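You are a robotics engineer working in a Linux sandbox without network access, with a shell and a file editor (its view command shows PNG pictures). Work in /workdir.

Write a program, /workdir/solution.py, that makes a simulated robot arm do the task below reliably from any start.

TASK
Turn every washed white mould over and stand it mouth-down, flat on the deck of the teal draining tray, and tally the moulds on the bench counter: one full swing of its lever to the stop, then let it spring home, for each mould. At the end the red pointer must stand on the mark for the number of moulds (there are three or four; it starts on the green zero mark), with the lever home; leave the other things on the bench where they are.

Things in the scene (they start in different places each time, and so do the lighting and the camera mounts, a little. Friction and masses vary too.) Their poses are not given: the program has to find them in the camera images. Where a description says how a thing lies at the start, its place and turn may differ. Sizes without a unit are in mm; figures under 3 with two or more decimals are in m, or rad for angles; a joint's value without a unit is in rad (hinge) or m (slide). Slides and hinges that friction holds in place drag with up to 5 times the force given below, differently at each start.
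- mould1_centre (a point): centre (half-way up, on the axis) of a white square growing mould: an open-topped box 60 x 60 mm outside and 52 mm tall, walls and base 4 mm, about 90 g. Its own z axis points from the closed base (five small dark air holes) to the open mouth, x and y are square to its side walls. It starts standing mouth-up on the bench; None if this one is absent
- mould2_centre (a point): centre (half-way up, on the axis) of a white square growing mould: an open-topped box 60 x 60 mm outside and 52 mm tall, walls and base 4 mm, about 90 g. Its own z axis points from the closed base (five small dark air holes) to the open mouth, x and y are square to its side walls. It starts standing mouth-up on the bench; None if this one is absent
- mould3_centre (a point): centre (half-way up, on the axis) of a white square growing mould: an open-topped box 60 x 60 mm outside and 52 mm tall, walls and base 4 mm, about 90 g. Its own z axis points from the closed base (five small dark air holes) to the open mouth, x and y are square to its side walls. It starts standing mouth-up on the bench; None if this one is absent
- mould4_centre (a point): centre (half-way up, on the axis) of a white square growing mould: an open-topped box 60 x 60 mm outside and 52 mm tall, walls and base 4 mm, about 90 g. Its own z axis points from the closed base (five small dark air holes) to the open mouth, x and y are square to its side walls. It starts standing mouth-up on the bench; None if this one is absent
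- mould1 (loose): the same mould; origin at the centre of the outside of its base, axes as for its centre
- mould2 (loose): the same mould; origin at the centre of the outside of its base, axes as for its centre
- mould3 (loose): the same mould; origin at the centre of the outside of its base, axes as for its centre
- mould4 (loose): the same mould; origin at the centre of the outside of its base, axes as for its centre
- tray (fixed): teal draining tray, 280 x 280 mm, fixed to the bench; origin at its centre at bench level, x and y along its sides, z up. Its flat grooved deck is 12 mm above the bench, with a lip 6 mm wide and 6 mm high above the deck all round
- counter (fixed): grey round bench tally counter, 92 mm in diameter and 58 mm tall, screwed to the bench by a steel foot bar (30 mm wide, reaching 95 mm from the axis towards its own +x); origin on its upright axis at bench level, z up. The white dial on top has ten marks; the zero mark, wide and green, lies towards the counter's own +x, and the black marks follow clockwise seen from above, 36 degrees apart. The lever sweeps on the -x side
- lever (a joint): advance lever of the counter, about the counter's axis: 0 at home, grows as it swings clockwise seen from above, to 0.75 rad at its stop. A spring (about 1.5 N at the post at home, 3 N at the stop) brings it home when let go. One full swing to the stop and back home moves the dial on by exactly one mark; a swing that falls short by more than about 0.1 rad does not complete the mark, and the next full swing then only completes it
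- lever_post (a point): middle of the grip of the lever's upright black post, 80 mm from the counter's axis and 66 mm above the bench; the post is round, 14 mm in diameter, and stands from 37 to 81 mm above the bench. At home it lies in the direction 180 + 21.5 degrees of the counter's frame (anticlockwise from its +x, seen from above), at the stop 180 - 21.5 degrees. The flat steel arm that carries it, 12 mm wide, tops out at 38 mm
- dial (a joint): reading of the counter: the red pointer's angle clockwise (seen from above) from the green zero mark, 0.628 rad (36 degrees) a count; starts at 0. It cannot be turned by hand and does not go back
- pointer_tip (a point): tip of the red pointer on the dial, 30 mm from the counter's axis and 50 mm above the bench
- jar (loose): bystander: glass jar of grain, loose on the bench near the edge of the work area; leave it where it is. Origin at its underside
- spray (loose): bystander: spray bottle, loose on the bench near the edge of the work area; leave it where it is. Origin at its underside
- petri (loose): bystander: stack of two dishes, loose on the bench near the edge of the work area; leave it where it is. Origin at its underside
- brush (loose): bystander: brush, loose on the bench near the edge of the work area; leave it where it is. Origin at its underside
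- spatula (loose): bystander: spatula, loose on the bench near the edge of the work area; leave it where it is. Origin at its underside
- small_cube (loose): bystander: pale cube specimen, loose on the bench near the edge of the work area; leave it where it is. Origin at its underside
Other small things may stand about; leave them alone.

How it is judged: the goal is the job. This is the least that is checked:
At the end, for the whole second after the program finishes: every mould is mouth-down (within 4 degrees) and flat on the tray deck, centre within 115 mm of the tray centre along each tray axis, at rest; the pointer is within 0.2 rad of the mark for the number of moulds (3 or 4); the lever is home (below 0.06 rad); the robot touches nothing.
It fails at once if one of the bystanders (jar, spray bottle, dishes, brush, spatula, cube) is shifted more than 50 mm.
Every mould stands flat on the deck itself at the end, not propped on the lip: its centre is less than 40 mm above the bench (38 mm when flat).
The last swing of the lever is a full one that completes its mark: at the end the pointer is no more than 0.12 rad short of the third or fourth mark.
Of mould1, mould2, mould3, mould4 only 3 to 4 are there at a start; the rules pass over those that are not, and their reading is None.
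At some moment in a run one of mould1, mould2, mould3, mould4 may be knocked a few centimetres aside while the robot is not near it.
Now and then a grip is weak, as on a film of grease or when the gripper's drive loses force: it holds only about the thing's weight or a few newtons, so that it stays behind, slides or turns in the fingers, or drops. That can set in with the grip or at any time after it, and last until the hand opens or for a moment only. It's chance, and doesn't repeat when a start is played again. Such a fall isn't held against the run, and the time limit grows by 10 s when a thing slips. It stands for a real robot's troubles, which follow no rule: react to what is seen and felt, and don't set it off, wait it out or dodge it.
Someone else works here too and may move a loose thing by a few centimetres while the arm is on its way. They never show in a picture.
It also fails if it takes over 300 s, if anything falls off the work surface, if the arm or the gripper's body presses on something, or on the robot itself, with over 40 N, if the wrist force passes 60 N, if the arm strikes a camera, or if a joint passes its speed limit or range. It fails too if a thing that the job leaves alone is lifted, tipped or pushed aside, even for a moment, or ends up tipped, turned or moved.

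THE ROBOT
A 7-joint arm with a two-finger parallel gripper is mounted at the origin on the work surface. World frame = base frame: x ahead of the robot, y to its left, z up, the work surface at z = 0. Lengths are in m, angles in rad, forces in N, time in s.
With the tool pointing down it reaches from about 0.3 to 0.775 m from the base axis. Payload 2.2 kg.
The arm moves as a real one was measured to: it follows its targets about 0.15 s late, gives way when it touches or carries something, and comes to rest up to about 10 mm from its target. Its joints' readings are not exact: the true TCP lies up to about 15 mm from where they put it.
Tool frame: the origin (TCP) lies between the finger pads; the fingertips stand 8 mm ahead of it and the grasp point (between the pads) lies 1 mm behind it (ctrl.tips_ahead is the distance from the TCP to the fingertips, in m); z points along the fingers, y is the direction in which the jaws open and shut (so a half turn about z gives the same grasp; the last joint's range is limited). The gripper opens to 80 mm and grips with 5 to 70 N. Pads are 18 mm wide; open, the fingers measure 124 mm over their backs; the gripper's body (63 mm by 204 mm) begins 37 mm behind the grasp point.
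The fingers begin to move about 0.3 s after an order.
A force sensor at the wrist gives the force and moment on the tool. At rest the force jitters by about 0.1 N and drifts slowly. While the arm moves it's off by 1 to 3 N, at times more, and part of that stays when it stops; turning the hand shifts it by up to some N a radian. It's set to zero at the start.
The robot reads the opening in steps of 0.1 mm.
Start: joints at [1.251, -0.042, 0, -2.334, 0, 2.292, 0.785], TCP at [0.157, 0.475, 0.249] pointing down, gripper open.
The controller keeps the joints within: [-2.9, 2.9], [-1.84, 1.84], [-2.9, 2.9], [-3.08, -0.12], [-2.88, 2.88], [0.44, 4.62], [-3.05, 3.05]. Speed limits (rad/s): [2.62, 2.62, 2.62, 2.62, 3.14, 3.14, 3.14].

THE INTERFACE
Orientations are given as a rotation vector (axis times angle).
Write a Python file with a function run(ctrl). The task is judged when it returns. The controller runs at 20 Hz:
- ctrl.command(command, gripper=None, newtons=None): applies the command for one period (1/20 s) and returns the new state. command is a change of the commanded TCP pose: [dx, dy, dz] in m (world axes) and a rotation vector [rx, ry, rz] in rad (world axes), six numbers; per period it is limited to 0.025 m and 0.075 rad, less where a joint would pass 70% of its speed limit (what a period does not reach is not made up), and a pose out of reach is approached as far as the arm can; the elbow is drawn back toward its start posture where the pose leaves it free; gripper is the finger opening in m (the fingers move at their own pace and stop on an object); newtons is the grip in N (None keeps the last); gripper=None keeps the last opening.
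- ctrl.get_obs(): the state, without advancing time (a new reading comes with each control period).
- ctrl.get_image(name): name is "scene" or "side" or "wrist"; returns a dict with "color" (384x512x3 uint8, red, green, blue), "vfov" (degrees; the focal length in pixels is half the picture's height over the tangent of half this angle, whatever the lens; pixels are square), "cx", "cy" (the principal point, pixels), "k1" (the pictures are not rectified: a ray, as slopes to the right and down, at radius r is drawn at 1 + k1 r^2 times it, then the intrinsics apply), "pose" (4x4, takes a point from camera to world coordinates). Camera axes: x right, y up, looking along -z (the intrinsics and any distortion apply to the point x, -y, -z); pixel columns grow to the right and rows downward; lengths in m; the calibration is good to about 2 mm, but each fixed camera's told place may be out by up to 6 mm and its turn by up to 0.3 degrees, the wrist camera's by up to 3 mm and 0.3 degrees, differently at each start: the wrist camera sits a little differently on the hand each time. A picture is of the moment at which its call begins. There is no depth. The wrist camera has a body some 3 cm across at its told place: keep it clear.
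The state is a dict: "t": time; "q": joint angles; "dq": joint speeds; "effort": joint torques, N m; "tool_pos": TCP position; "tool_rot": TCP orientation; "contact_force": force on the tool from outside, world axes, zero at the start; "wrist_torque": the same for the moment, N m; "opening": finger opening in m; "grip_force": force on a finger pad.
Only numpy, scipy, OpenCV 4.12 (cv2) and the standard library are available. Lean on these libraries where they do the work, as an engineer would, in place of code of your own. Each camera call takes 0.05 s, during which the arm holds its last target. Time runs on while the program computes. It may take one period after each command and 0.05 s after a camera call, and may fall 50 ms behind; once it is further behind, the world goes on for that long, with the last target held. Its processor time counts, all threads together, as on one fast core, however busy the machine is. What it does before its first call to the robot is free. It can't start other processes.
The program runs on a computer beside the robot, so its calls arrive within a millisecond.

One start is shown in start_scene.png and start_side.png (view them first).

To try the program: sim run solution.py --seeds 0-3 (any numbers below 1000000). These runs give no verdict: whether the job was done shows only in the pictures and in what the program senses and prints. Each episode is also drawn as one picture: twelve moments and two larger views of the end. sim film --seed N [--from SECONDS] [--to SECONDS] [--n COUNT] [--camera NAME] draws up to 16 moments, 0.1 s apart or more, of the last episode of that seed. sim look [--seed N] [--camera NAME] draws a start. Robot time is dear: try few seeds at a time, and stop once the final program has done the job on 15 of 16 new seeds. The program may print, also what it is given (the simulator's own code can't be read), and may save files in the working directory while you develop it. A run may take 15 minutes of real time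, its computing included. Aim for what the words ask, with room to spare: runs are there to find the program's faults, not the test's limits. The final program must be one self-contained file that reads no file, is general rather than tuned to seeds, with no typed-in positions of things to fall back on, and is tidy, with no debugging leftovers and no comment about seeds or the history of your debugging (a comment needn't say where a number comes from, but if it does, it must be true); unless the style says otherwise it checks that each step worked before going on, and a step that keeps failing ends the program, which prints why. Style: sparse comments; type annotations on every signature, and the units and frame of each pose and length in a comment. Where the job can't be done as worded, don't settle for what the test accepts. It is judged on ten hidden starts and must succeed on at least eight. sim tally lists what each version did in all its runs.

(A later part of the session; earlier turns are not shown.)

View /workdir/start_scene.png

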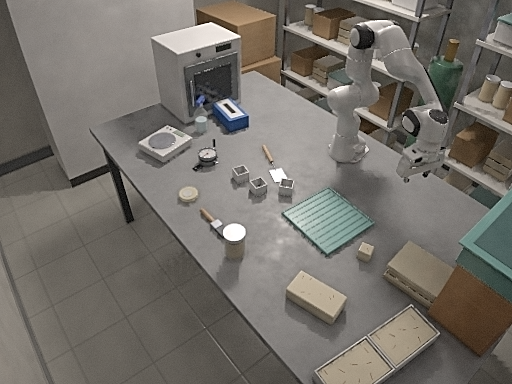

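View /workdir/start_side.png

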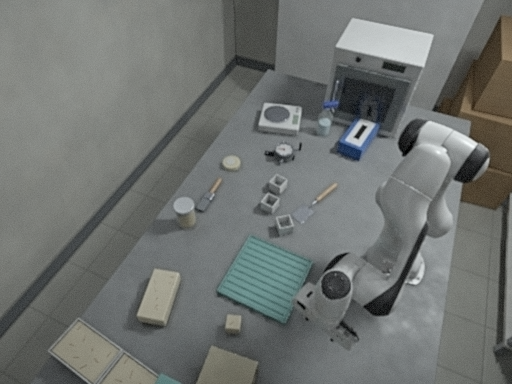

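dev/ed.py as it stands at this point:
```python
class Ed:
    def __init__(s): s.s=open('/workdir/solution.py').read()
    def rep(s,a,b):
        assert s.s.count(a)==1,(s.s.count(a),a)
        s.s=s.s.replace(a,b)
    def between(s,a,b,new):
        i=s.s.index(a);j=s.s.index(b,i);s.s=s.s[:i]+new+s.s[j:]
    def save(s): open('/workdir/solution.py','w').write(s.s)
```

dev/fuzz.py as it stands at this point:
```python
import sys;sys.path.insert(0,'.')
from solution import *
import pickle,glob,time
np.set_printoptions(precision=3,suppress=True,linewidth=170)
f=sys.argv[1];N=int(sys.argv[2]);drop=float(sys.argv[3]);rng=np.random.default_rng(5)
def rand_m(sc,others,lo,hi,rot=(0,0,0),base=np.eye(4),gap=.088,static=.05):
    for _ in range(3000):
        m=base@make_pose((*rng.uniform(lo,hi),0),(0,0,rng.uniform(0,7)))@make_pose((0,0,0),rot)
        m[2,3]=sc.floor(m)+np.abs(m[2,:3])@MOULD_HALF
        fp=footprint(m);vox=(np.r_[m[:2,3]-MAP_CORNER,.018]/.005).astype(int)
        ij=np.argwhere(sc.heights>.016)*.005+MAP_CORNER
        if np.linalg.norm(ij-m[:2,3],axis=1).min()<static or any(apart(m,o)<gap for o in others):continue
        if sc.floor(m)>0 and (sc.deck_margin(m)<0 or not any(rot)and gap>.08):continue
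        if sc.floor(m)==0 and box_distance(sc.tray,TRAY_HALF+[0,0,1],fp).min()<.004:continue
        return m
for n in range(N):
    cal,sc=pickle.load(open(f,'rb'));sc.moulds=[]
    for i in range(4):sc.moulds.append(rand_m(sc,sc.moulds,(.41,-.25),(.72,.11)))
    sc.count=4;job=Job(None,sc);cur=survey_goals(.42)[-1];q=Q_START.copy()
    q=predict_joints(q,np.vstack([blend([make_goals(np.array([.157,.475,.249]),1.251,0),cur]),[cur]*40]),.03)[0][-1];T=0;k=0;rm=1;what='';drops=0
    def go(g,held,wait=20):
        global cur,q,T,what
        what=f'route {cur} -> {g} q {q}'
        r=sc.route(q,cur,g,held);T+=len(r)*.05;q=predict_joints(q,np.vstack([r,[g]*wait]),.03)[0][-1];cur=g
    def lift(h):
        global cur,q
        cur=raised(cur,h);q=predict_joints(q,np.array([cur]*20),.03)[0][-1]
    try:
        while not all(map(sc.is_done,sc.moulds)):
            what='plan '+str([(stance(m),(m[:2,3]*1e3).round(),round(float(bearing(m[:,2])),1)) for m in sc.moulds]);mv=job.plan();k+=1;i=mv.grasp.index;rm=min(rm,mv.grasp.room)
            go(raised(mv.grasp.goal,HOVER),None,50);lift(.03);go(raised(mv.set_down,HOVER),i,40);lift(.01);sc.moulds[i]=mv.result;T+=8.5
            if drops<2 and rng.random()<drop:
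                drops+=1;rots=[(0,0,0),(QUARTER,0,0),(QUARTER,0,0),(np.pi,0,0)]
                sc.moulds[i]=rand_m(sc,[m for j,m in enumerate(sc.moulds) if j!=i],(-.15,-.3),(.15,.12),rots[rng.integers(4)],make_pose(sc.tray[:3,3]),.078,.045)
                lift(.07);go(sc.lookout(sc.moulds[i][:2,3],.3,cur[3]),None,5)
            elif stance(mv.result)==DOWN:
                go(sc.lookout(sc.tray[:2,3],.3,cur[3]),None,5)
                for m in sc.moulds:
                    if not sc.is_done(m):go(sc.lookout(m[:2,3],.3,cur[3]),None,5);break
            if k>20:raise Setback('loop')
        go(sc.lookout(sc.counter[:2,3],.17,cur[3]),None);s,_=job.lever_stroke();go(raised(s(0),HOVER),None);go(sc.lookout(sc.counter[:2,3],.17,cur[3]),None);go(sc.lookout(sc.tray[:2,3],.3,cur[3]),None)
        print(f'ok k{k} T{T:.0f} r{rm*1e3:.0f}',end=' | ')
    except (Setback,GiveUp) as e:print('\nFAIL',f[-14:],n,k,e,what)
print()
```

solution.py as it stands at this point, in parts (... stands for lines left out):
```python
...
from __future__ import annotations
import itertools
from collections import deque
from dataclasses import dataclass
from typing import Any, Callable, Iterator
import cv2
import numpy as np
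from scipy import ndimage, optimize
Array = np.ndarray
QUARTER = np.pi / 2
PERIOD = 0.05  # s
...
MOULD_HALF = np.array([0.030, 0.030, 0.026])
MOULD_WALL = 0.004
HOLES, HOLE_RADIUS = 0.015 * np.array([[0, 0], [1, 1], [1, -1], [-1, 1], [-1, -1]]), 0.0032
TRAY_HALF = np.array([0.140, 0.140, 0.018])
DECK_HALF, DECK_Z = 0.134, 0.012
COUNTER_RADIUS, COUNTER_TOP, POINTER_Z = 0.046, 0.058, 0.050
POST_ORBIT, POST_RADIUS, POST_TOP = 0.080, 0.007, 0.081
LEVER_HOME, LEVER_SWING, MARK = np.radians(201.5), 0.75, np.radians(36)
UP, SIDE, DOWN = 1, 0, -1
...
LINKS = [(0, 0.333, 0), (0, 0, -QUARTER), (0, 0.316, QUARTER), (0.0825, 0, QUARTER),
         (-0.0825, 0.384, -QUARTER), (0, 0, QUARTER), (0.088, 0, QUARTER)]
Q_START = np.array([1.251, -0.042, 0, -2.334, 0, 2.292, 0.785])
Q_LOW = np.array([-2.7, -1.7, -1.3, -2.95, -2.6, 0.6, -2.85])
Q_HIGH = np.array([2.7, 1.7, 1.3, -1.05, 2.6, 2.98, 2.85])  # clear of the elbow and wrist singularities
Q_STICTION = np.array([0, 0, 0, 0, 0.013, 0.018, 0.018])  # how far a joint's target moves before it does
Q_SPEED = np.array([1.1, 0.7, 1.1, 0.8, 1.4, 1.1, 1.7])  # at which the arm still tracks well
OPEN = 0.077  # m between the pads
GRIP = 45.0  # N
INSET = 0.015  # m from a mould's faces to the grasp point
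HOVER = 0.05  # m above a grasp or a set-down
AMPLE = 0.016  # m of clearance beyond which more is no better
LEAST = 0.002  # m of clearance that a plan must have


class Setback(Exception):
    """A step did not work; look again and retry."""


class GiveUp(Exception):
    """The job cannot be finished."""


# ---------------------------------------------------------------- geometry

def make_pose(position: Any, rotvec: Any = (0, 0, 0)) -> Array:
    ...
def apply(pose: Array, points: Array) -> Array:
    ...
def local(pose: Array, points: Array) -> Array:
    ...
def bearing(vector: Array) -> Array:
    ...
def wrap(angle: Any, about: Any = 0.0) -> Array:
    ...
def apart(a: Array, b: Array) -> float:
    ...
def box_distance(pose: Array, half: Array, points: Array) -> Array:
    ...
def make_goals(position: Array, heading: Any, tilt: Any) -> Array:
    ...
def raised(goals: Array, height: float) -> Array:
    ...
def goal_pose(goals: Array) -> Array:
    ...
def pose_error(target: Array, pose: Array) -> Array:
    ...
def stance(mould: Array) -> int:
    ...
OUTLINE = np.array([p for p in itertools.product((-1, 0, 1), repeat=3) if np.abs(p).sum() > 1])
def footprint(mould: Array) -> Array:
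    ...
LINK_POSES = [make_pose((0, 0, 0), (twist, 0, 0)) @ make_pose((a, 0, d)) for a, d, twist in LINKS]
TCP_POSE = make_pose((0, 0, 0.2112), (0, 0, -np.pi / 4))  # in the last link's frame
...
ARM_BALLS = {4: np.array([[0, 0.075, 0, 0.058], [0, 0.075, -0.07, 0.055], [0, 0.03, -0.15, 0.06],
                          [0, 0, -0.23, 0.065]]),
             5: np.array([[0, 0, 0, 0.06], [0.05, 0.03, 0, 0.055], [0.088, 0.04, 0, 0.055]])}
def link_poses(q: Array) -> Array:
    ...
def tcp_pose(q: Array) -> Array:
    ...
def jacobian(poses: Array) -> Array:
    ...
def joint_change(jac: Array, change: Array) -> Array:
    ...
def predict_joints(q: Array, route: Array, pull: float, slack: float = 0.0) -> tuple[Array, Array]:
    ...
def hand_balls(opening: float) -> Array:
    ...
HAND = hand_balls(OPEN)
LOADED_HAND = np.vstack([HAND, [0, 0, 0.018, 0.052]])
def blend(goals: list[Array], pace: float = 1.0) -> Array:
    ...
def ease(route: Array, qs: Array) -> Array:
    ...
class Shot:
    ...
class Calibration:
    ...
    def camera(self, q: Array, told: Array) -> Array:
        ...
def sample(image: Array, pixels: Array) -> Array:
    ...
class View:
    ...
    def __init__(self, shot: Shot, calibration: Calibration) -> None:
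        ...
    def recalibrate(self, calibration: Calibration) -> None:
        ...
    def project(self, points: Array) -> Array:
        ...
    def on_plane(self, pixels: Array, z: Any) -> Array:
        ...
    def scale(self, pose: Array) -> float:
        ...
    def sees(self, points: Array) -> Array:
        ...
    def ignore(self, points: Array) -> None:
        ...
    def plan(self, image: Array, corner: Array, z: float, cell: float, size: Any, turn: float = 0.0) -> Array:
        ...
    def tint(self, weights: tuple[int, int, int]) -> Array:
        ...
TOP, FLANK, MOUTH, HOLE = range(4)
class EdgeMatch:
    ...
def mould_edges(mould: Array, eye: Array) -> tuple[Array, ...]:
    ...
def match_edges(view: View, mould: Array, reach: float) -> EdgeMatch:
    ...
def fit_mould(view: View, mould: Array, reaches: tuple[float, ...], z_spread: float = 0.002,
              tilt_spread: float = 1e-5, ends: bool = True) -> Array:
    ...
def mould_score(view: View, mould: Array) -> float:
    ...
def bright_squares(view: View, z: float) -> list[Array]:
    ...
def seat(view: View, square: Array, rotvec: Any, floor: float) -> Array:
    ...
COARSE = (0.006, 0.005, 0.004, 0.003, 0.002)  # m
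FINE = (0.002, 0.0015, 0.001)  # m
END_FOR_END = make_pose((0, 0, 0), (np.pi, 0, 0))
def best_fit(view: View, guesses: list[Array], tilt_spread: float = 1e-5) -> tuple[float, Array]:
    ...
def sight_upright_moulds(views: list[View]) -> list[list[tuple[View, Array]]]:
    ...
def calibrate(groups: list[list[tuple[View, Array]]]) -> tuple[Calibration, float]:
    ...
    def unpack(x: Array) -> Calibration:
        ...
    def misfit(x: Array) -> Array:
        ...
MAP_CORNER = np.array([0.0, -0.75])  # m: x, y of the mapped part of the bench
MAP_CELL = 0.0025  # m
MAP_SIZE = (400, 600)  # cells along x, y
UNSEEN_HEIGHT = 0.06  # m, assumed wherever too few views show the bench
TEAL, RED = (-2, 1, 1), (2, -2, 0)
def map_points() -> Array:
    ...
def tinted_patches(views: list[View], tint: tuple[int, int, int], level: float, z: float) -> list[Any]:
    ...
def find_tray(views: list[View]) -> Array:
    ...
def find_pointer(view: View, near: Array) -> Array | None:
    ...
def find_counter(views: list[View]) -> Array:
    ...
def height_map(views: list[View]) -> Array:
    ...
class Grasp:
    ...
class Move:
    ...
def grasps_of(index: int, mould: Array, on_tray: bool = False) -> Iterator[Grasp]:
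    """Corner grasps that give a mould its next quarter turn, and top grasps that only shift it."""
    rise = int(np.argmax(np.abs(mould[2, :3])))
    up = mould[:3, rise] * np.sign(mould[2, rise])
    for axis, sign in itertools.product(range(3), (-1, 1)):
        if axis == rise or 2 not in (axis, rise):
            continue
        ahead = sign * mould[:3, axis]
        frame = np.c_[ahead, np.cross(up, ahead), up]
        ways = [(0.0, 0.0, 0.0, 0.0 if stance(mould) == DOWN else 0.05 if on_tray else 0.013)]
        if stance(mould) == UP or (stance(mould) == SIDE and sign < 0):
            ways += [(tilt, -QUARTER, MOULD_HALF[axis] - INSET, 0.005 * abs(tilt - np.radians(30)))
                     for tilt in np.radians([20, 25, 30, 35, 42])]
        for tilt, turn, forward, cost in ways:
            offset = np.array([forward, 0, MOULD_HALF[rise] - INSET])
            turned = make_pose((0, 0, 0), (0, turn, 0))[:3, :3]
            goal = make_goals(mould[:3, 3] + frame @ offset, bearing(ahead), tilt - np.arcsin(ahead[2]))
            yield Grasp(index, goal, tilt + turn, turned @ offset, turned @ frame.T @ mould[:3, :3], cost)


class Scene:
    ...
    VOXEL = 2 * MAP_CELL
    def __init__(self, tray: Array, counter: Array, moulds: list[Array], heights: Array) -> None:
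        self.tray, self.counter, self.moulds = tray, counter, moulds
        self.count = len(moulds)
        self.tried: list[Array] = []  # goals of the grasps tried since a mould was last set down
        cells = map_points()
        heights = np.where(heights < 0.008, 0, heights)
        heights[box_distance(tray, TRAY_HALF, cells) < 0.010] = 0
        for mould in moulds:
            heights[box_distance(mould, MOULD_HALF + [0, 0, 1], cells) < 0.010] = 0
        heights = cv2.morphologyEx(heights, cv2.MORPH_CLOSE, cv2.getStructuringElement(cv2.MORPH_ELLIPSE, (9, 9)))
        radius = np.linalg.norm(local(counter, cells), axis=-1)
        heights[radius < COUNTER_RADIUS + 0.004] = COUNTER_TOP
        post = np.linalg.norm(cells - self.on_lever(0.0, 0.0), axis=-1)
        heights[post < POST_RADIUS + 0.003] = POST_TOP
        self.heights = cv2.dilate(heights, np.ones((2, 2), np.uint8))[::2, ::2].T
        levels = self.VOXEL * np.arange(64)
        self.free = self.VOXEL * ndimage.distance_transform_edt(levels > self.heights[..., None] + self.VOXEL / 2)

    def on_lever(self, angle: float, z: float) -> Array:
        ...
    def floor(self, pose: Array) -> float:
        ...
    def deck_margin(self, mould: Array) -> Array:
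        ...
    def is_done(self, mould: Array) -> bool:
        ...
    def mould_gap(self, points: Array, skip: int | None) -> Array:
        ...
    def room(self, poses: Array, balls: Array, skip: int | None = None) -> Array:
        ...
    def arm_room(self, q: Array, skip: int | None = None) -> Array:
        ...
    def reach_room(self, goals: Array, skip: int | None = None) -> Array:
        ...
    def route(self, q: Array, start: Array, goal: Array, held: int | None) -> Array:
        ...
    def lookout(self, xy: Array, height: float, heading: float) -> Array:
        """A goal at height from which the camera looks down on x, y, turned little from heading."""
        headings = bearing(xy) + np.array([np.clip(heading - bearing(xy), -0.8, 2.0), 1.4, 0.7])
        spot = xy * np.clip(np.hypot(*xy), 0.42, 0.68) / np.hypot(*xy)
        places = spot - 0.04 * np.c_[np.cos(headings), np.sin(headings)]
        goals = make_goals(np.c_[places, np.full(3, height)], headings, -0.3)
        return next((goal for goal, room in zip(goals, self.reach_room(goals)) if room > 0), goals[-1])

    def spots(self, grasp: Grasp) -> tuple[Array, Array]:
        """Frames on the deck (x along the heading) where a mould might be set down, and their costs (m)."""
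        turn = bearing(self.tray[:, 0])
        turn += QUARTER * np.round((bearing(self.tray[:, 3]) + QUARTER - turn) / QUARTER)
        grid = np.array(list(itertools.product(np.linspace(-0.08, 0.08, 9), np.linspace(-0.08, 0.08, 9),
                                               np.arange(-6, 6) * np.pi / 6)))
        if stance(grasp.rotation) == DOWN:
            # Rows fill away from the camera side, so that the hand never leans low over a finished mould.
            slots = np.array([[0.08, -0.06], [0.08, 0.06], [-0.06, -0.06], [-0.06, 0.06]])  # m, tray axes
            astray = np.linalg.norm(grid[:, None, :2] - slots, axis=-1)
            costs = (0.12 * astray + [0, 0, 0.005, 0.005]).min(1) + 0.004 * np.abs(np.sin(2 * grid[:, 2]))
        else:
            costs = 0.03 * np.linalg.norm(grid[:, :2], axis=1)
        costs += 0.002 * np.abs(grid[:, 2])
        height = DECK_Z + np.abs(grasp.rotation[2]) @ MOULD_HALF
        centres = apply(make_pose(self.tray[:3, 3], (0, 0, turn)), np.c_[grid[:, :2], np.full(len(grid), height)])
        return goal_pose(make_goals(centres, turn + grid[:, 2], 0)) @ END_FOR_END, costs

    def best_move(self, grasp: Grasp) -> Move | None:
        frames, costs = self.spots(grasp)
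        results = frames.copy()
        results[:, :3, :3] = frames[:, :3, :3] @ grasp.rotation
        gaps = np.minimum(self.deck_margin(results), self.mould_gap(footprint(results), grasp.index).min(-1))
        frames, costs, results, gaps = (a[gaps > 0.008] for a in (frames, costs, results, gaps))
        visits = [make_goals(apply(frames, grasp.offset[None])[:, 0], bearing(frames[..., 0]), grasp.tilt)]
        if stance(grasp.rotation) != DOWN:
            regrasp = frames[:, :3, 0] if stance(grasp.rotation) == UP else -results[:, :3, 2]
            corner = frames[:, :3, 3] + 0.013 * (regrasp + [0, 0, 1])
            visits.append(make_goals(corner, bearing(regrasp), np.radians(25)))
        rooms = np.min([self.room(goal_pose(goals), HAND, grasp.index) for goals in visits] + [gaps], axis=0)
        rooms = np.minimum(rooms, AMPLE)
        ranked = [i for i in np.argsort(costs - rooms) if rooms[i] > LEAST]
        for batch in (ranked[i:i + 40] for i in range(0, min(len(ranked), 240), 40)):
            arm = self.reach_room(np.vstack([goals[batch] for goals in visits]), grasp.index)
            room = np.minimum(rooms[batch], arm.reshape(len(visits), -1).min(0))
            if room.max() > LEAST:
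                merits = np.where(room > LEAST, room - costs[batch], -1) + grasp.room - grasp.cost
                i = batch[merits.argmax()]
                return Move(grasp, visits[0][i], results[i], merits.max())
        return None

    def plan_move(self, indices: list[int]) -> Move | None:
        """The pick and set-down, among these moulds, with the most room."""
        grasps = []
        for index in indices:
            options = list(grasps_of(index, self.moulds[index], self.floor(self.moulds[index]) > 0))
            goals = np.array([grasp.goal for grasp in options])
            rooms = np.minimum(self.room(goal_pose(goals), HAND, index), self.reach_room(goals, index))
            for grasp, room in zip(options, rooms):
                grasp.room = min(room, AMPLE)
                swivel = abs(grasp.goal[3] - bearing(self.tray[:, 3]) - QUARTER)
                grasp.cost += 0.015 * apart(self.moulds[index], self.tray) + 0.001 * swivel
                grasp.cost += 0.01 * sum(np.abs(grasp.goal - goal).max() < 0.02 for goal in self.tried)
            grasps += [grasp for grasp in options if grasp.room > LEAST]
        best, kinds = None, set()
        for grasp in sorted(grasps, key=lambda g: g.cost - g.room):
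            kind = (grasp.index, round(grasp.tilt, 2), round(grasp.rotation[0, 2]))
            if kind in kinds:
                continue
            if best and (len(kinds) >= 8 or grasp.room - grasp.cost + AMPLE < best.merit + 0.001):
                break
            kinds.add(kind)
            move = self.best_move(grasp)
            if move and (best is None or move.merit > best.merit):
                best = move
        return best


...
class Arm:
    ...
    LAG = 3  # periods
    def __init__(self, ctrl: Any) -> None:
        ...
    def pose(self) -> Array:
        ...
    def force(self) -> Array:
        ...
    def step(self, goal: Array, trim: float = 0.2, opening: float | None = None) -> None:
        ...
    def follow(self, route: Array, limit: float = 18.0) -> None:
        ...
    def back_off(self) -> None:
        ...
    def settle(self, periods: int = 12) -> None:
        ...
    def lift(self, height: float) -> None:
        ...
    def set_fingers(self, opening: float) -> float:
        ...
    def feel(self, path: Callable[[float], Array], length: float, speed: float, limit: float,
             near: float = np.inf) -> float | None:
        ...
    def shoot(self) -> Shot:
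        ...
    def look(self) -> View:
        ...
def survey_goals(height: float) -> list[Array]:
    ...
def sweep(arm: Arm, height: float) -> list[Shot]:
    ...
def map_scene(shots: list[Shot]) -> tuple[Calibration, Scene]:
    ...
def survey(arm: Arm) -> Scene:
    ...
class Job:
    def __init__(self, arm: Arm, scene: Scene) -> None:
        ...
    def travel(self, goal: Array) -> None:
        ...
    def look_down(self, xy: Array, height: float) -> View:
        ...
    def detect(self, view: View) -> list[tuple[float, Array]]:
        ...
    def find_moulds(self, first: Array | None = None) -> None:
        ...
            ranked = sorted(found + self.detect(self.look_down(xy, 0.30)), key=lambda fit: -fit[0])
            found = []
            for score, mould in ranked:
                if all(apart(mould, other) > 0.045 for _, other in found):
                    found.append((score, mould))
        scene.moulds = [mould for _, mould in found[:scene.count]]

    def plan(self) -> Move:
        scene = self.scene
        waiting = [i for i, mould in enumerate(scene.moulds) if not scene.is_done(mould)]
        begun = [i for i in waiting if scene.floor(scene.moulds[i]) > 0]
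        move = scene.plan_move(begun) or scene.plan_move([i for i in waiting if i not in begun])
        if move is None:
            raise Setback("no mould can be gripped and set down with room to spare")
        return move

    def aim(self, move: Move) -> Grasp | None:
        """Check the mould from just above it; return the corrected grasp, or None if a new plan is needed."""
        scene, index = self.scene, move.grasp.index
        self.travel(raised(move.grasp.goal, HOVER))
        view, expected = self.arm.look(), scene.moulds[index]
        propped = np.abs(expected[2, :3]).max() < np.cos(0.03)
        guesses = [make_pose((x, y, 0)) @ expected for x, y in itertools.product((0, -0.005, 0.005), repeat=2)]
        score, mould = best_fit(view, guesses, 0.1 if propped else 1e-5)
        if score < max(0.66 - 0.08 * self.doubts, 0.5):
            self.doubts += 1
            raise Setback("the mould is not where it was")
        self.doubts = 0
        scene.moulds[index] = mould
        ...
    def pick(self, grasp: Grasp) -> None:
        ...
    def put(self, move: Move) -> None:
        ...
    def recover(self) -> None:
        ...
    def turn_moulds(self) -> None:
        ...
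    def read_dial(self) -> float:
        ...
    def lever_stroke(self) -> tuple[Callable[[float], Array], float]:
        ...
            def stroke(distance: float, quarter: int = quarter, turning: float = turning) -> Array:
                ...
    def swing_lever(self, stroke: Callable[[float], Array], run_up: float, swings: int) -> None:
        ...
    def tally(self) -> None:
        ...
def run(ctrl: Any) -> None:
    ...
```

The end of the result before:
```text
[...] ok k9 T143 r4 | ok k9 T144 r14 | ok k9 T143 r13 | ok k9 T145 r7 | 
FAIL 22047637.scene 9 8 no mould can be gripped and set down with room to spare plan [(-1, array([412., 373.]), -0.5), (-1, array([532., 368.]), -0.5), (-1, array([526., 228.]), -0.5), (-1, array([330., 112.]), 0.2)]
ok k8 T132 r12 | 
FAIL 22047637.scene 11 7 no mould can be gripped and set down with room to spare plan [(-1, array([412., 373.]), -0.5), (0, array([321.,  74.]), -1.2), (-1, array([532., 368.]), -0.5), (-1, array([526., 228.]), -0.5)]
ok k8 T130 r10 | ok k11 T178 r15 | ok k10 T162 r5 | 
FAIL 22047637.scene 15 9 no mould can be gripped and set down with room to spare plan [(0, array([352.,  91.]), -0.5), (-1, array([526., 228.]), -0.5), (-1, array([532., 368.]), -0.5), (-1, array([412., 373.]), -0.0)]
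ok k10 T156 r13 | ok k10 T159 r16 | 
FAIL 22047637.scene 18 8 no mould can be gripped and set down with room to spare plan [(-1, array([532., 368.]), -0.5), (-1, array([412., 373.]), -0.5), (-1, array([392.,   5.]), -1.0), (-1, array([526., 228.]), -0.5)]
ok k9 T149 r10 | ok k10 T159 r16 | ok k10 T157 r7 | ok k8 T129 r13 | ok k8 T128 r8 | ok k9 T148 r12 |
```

```bash
cd /workdir; python3 - <<'E'
import sys;sys.path.insert(0,'dev')
from ed import Ed
e=Ed()
e.between("        ways = [(0.0","        if stance(mould) == UP or",'''        detour = 0.0 if stance(mould) == DOWN else 0.05 if on_tray else 0.013
        ways = [(tilt, 0.0, 0.0, detour + 0.01 * abs(tilt)) for tilt in (0.0, -0.35, 0.35)]
''')
e.rep("np.radians([20, 25, 30, 35, 42])","np.radians([20, 25, 30, 35, 42, 48])")
e.rep("        self.count = len(moulds)\n",'''        self.count = len(moulds)
        # The tray's axes, x the one nearest to a left turn about the base: the wrist leans best along it.
        quarters = np.round((bearing(tray[:, 3]) + QUARTER - bearing(tray[:, 0])) / QUARTER)
        self.deck = tray @ make_pose((0, 0, DECK_Z), (0, 0, quarters * QUARTER))
''')
e.between("    def spots(self","    def best_move",'''    def astray(self, mould: Array) -> float:
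        """Distance (m) from a mould to the nearest slot."""
        return float(np.linalg.norm(local(self.deck, mould[:3, 3])[:2] - SLOTS, axis=1).min())

    def spots(self, grasp: Grasp) -> tuple[Array, Array]:
        """Frames over the deck (x along the heading) for a mould's centre, and their costs (m)."""
        grid = np.array(list(itertools.product(np.linspace(-0.08, 0.08, 9), np.linspace(-0.08, 0.08, 9),
                                               np.arange(-6, 6) * np.pi / 6)))
        if stance(grasp.rotation) == DOWN:
            astray = np.linalg.norm(grid[:, None, :2] - SLOTS, axis=-1)
            costs = (0.12 * astray + 0.007 * (SLOTS[:, 0] < 0)).min(1) + 0.004 * np.abs(np.sin(2 * grid[:, 2]))
        else:
            costs = 0.03 * np.linalg.norm(grid[:, :2], axis=1)
        costs += 0.002 * np.abs(grid[:, 2])
        centres = apply(self.deck, np.c_[grid[:, :2], np.full(len(grid), np.abs(grasp.rotation[2]) @ MOULD_HALF)])
        return goal_pose(make_goals(centres, bearing(self.deck[:, 0]) + grid[:, 2], 0)) @ END_FOR_END, costs

''')
e.rep("\n\n\nclass Setback","""
# Where finished moulds go (m, deck frame). The +x row fills first, so the hand leans low over free deck.
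SLOTS = np.array([[0.08, -0.06], [0.08, 0.06], [-0.06, -0.06], [-0.06, 0.06]])


class Setback""")
e.between("    def plan(self) -> Move:","    def aim(",'''    def plan(self) -> Move:
        scene = self.scene
        waiting = [i for i, mould in enumerate(scene.moulds) if not scene.is_done(mould)]
        begun = [i for i in waiting if scene.floor(scene.moulds[i]) > 0]
        move = scene.plan_move(begun) or scene.plan_move([i for i in waiting if i not in begun])
        if move is None or (move.grasp.index in begun
                            and DOWN != stance(move.result) == stance(scene.moulds[move.grasp.index])):
            # No headway can be made, so make room by putting a finished mould into its slot.
            tidy = scene.plan_move([i for i, mould in enumerate(scene.moulds)
                                    if i not in waiting and scene.astray(mould) > 0.025])
            if tidy and scene.astray(tidy.result) < 0.022:
                return tidy
        if move is None:
            raise Setback("no mould can be gripped and set down with room to spare")
        return move

''')
e.rep("round(grasp.tilt, 2), round","round(grasp.tilt, 2), round")
e.save()
s=open('dev/fuzz.py').read()
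s=s.replace("print('\\nFAIL',f[-14:],n,k,e,what)","""
        print('\\nFAIL',f[-14:],n,k,e,what)
        for i,m in enumerate(sc.moulds):
            if not sc.is_done(m):
                G=list(grasps_of(i,m));g=np.array([x.goal for x in G]);a=sc.room(goal_pose(g),HAND,i);b=sc.reach_room(g,i);j=np.argsort(-a)[:3];print('    hand',a[j]*1e3,'arm',b[j]*1e3,'best',np.minimum(a,b).max()*1e3)""")
open('dev/fuzz.py','w').write(s)
E
export OMP_NUM_THREADS=1; for f in dev/r_2204*.pkl; do python3 dev/t1.py $f >/dev/null & done; wait; for f in dev/r_2204*.scene; do (python3 dev/fuzz.py $f 12 0; python3 dev/fuzz.py $f 25 .3) > $f.txt & done; wait; cat dev/*.scene.txt
```

```text
ok k9 T144 r10 | ok k8 T131 r16 | ok k8 T134 r10 | ok k8 T128 r7 | ok k9 T139 r12 | ok k8 T134 r10 | ok k8 T130 r14 | ok k9 T146 r15 | ok k8 T129 r4 | ok k8 T134 r15 | ok k9 T137 r10 | ok k9 T138 r10 | 
ok k11 T174 r10 | ok k9 T163 r12 | ok k9 T147 r11 | ok k10 T155 r14 | ok k10 T159 r10 | ok k9 T151 r10 | ok k8 T132 r16 | ok k9 T162 r7 | ok k9 T141 r9 | ok k9 T151 r15 | ok k8 T128 r7 | ok k9 T149 r13 | ok k8 T139 r8 | ok k9 T148 r10 | ok k9 T146 r10 | ok k12 T180 r8 | ok k8 T136 r9 | ok k9 T158 r3 | ok k12 T185 r4 | ok k9 T157 r9 | ok k9 T139 r16 | ok k9 T151 r5 | ok k8 T127 r10 | 
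FAIL 22040087.scene 23 9 no mould can be gripped and set down with room to spare plan [(-1, array([345., 326.]), 0.9), (-1, array([361., 445.]), 0.9), (-1, array([483., 307.]), 0.9), (0, array([408., 382.]), -1.1)]
    hand [1.405 1.129 0.924] arm [133.515 130.555 127.32 ] best 1.4047205678220098
ok k10 T164 r6 | 
ok k8 T125 r16 | ok k8 T127 r15 | ok k8 T128 r7 | ok k8 T124 r16 | ok k8 T126 r16 | ok k8 T131 r8 | ok k8 T127 r16 | ok k8 T126 r16 | ok k9 T142 r16 | ok k8 T126 r16 | ok k8 T136 r13 | ok k8 T128 r16 | 
ok k8 T125 r16 | ok k10 T152 r10 | ok k8 T135 r16 | ok k9 T138 r16 | ok k9 T142 r16 | ok k10 T156 r15 | ok k10 T153 r16 | ok k9 T143 r16 | ok k9 T145 r16 | ok k10 T155 r16 | ok k9 T140 r16 | ok k8 T125 r11 | ok k8 T122 r13 | ok k9 T137 r11 | ok k8 T127 r16 | ok k10 T151 r16 | ok k10 T158 r16 | ok k9 T144 r14 | ok k9 T140 r16 | ok k12 T184 r11 | ok k9 T147 r16 | ok k8 T127 r14 | ok k11 T170 r16 | ok k10 T156 r15 | ok k9 T144 r11 | 
ok k8 T129 r12 | ok k8 T126 r13 | ok k9 T143 r11 | ok k8 T126 r13 | ok k9 T139 r15 | ok k8 T137 r15 | ok k8 T132 r16 | ok k8 T126 r12 | ok k8 T126 r13 | ok k8 T132 r16 | ok k8 T134 r16 | ok k8 T137 r16 | 
ok k11 T168 r12 | ok k10 T165 r6 | ok k8 T126 r13 | ok k11 T170 r14 | ok k9 T139 r15 | ok k9 T145 r15 | ok k10 T152 r10 | ok k10 T151 r15 | ok k9 T137 r8 | ok k12 T186 r9 | ok k9 T141 r9 | ok k9 T138 r13 | ok k8 T131 r16 | ok k10 T149 r15 | ok k11 T175 r15 | ok k10 T156 r16 | ok k11 T180 r11 | ok k11 T167 r4 | ok k9 T136 r16 | ok k9 T145 r14 | ok k11 T176 r6 | ok k8 T140 r5 | ok k11 T171 r16 | ok k10 T154 r6 | ok k9 T140 r16 | 
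ok k8 T130 r16 | ok k8 T133 r16 | ok k8 T128 r13 | ok k8 T129 r16 | ok k8 T133 r16 | ok k8 T131 r16 | ok k8 T130 r14 | ok k8 T131 r8 | ok k9 T141 r15 | ok k8 T136 r12 | ok k8 T129 r8 | ok k8 T131 r16 | 
ok k9 T143 r16 | ok k8 T134 r14 | ok k10 T168 r11 | ok k8 T130 r14 | ok k9 T142 r14 | ok k9 T144 r4 | ok k10 T157 r16 | ok k9 T145 r13 | ok k9 T146 r7 | ok k9 T145 r10 | ok k8 T132 r12 | ok k9 T137 r14 | ok k8 T132 r10 | ok k11 T178 r15 | ok k10 T163 r5 | ok k11 T175 r16 | ok k10 T156 r13 | ok k9 T146 r16 | ok k9 T144 r12 | ok k9 T152 r10 | ok k10 T158 r16 | ok k10 T158 r7 | ok k8 T129 r13 | ok k8 T130 r8 | ok k9 T149 r12 |
```

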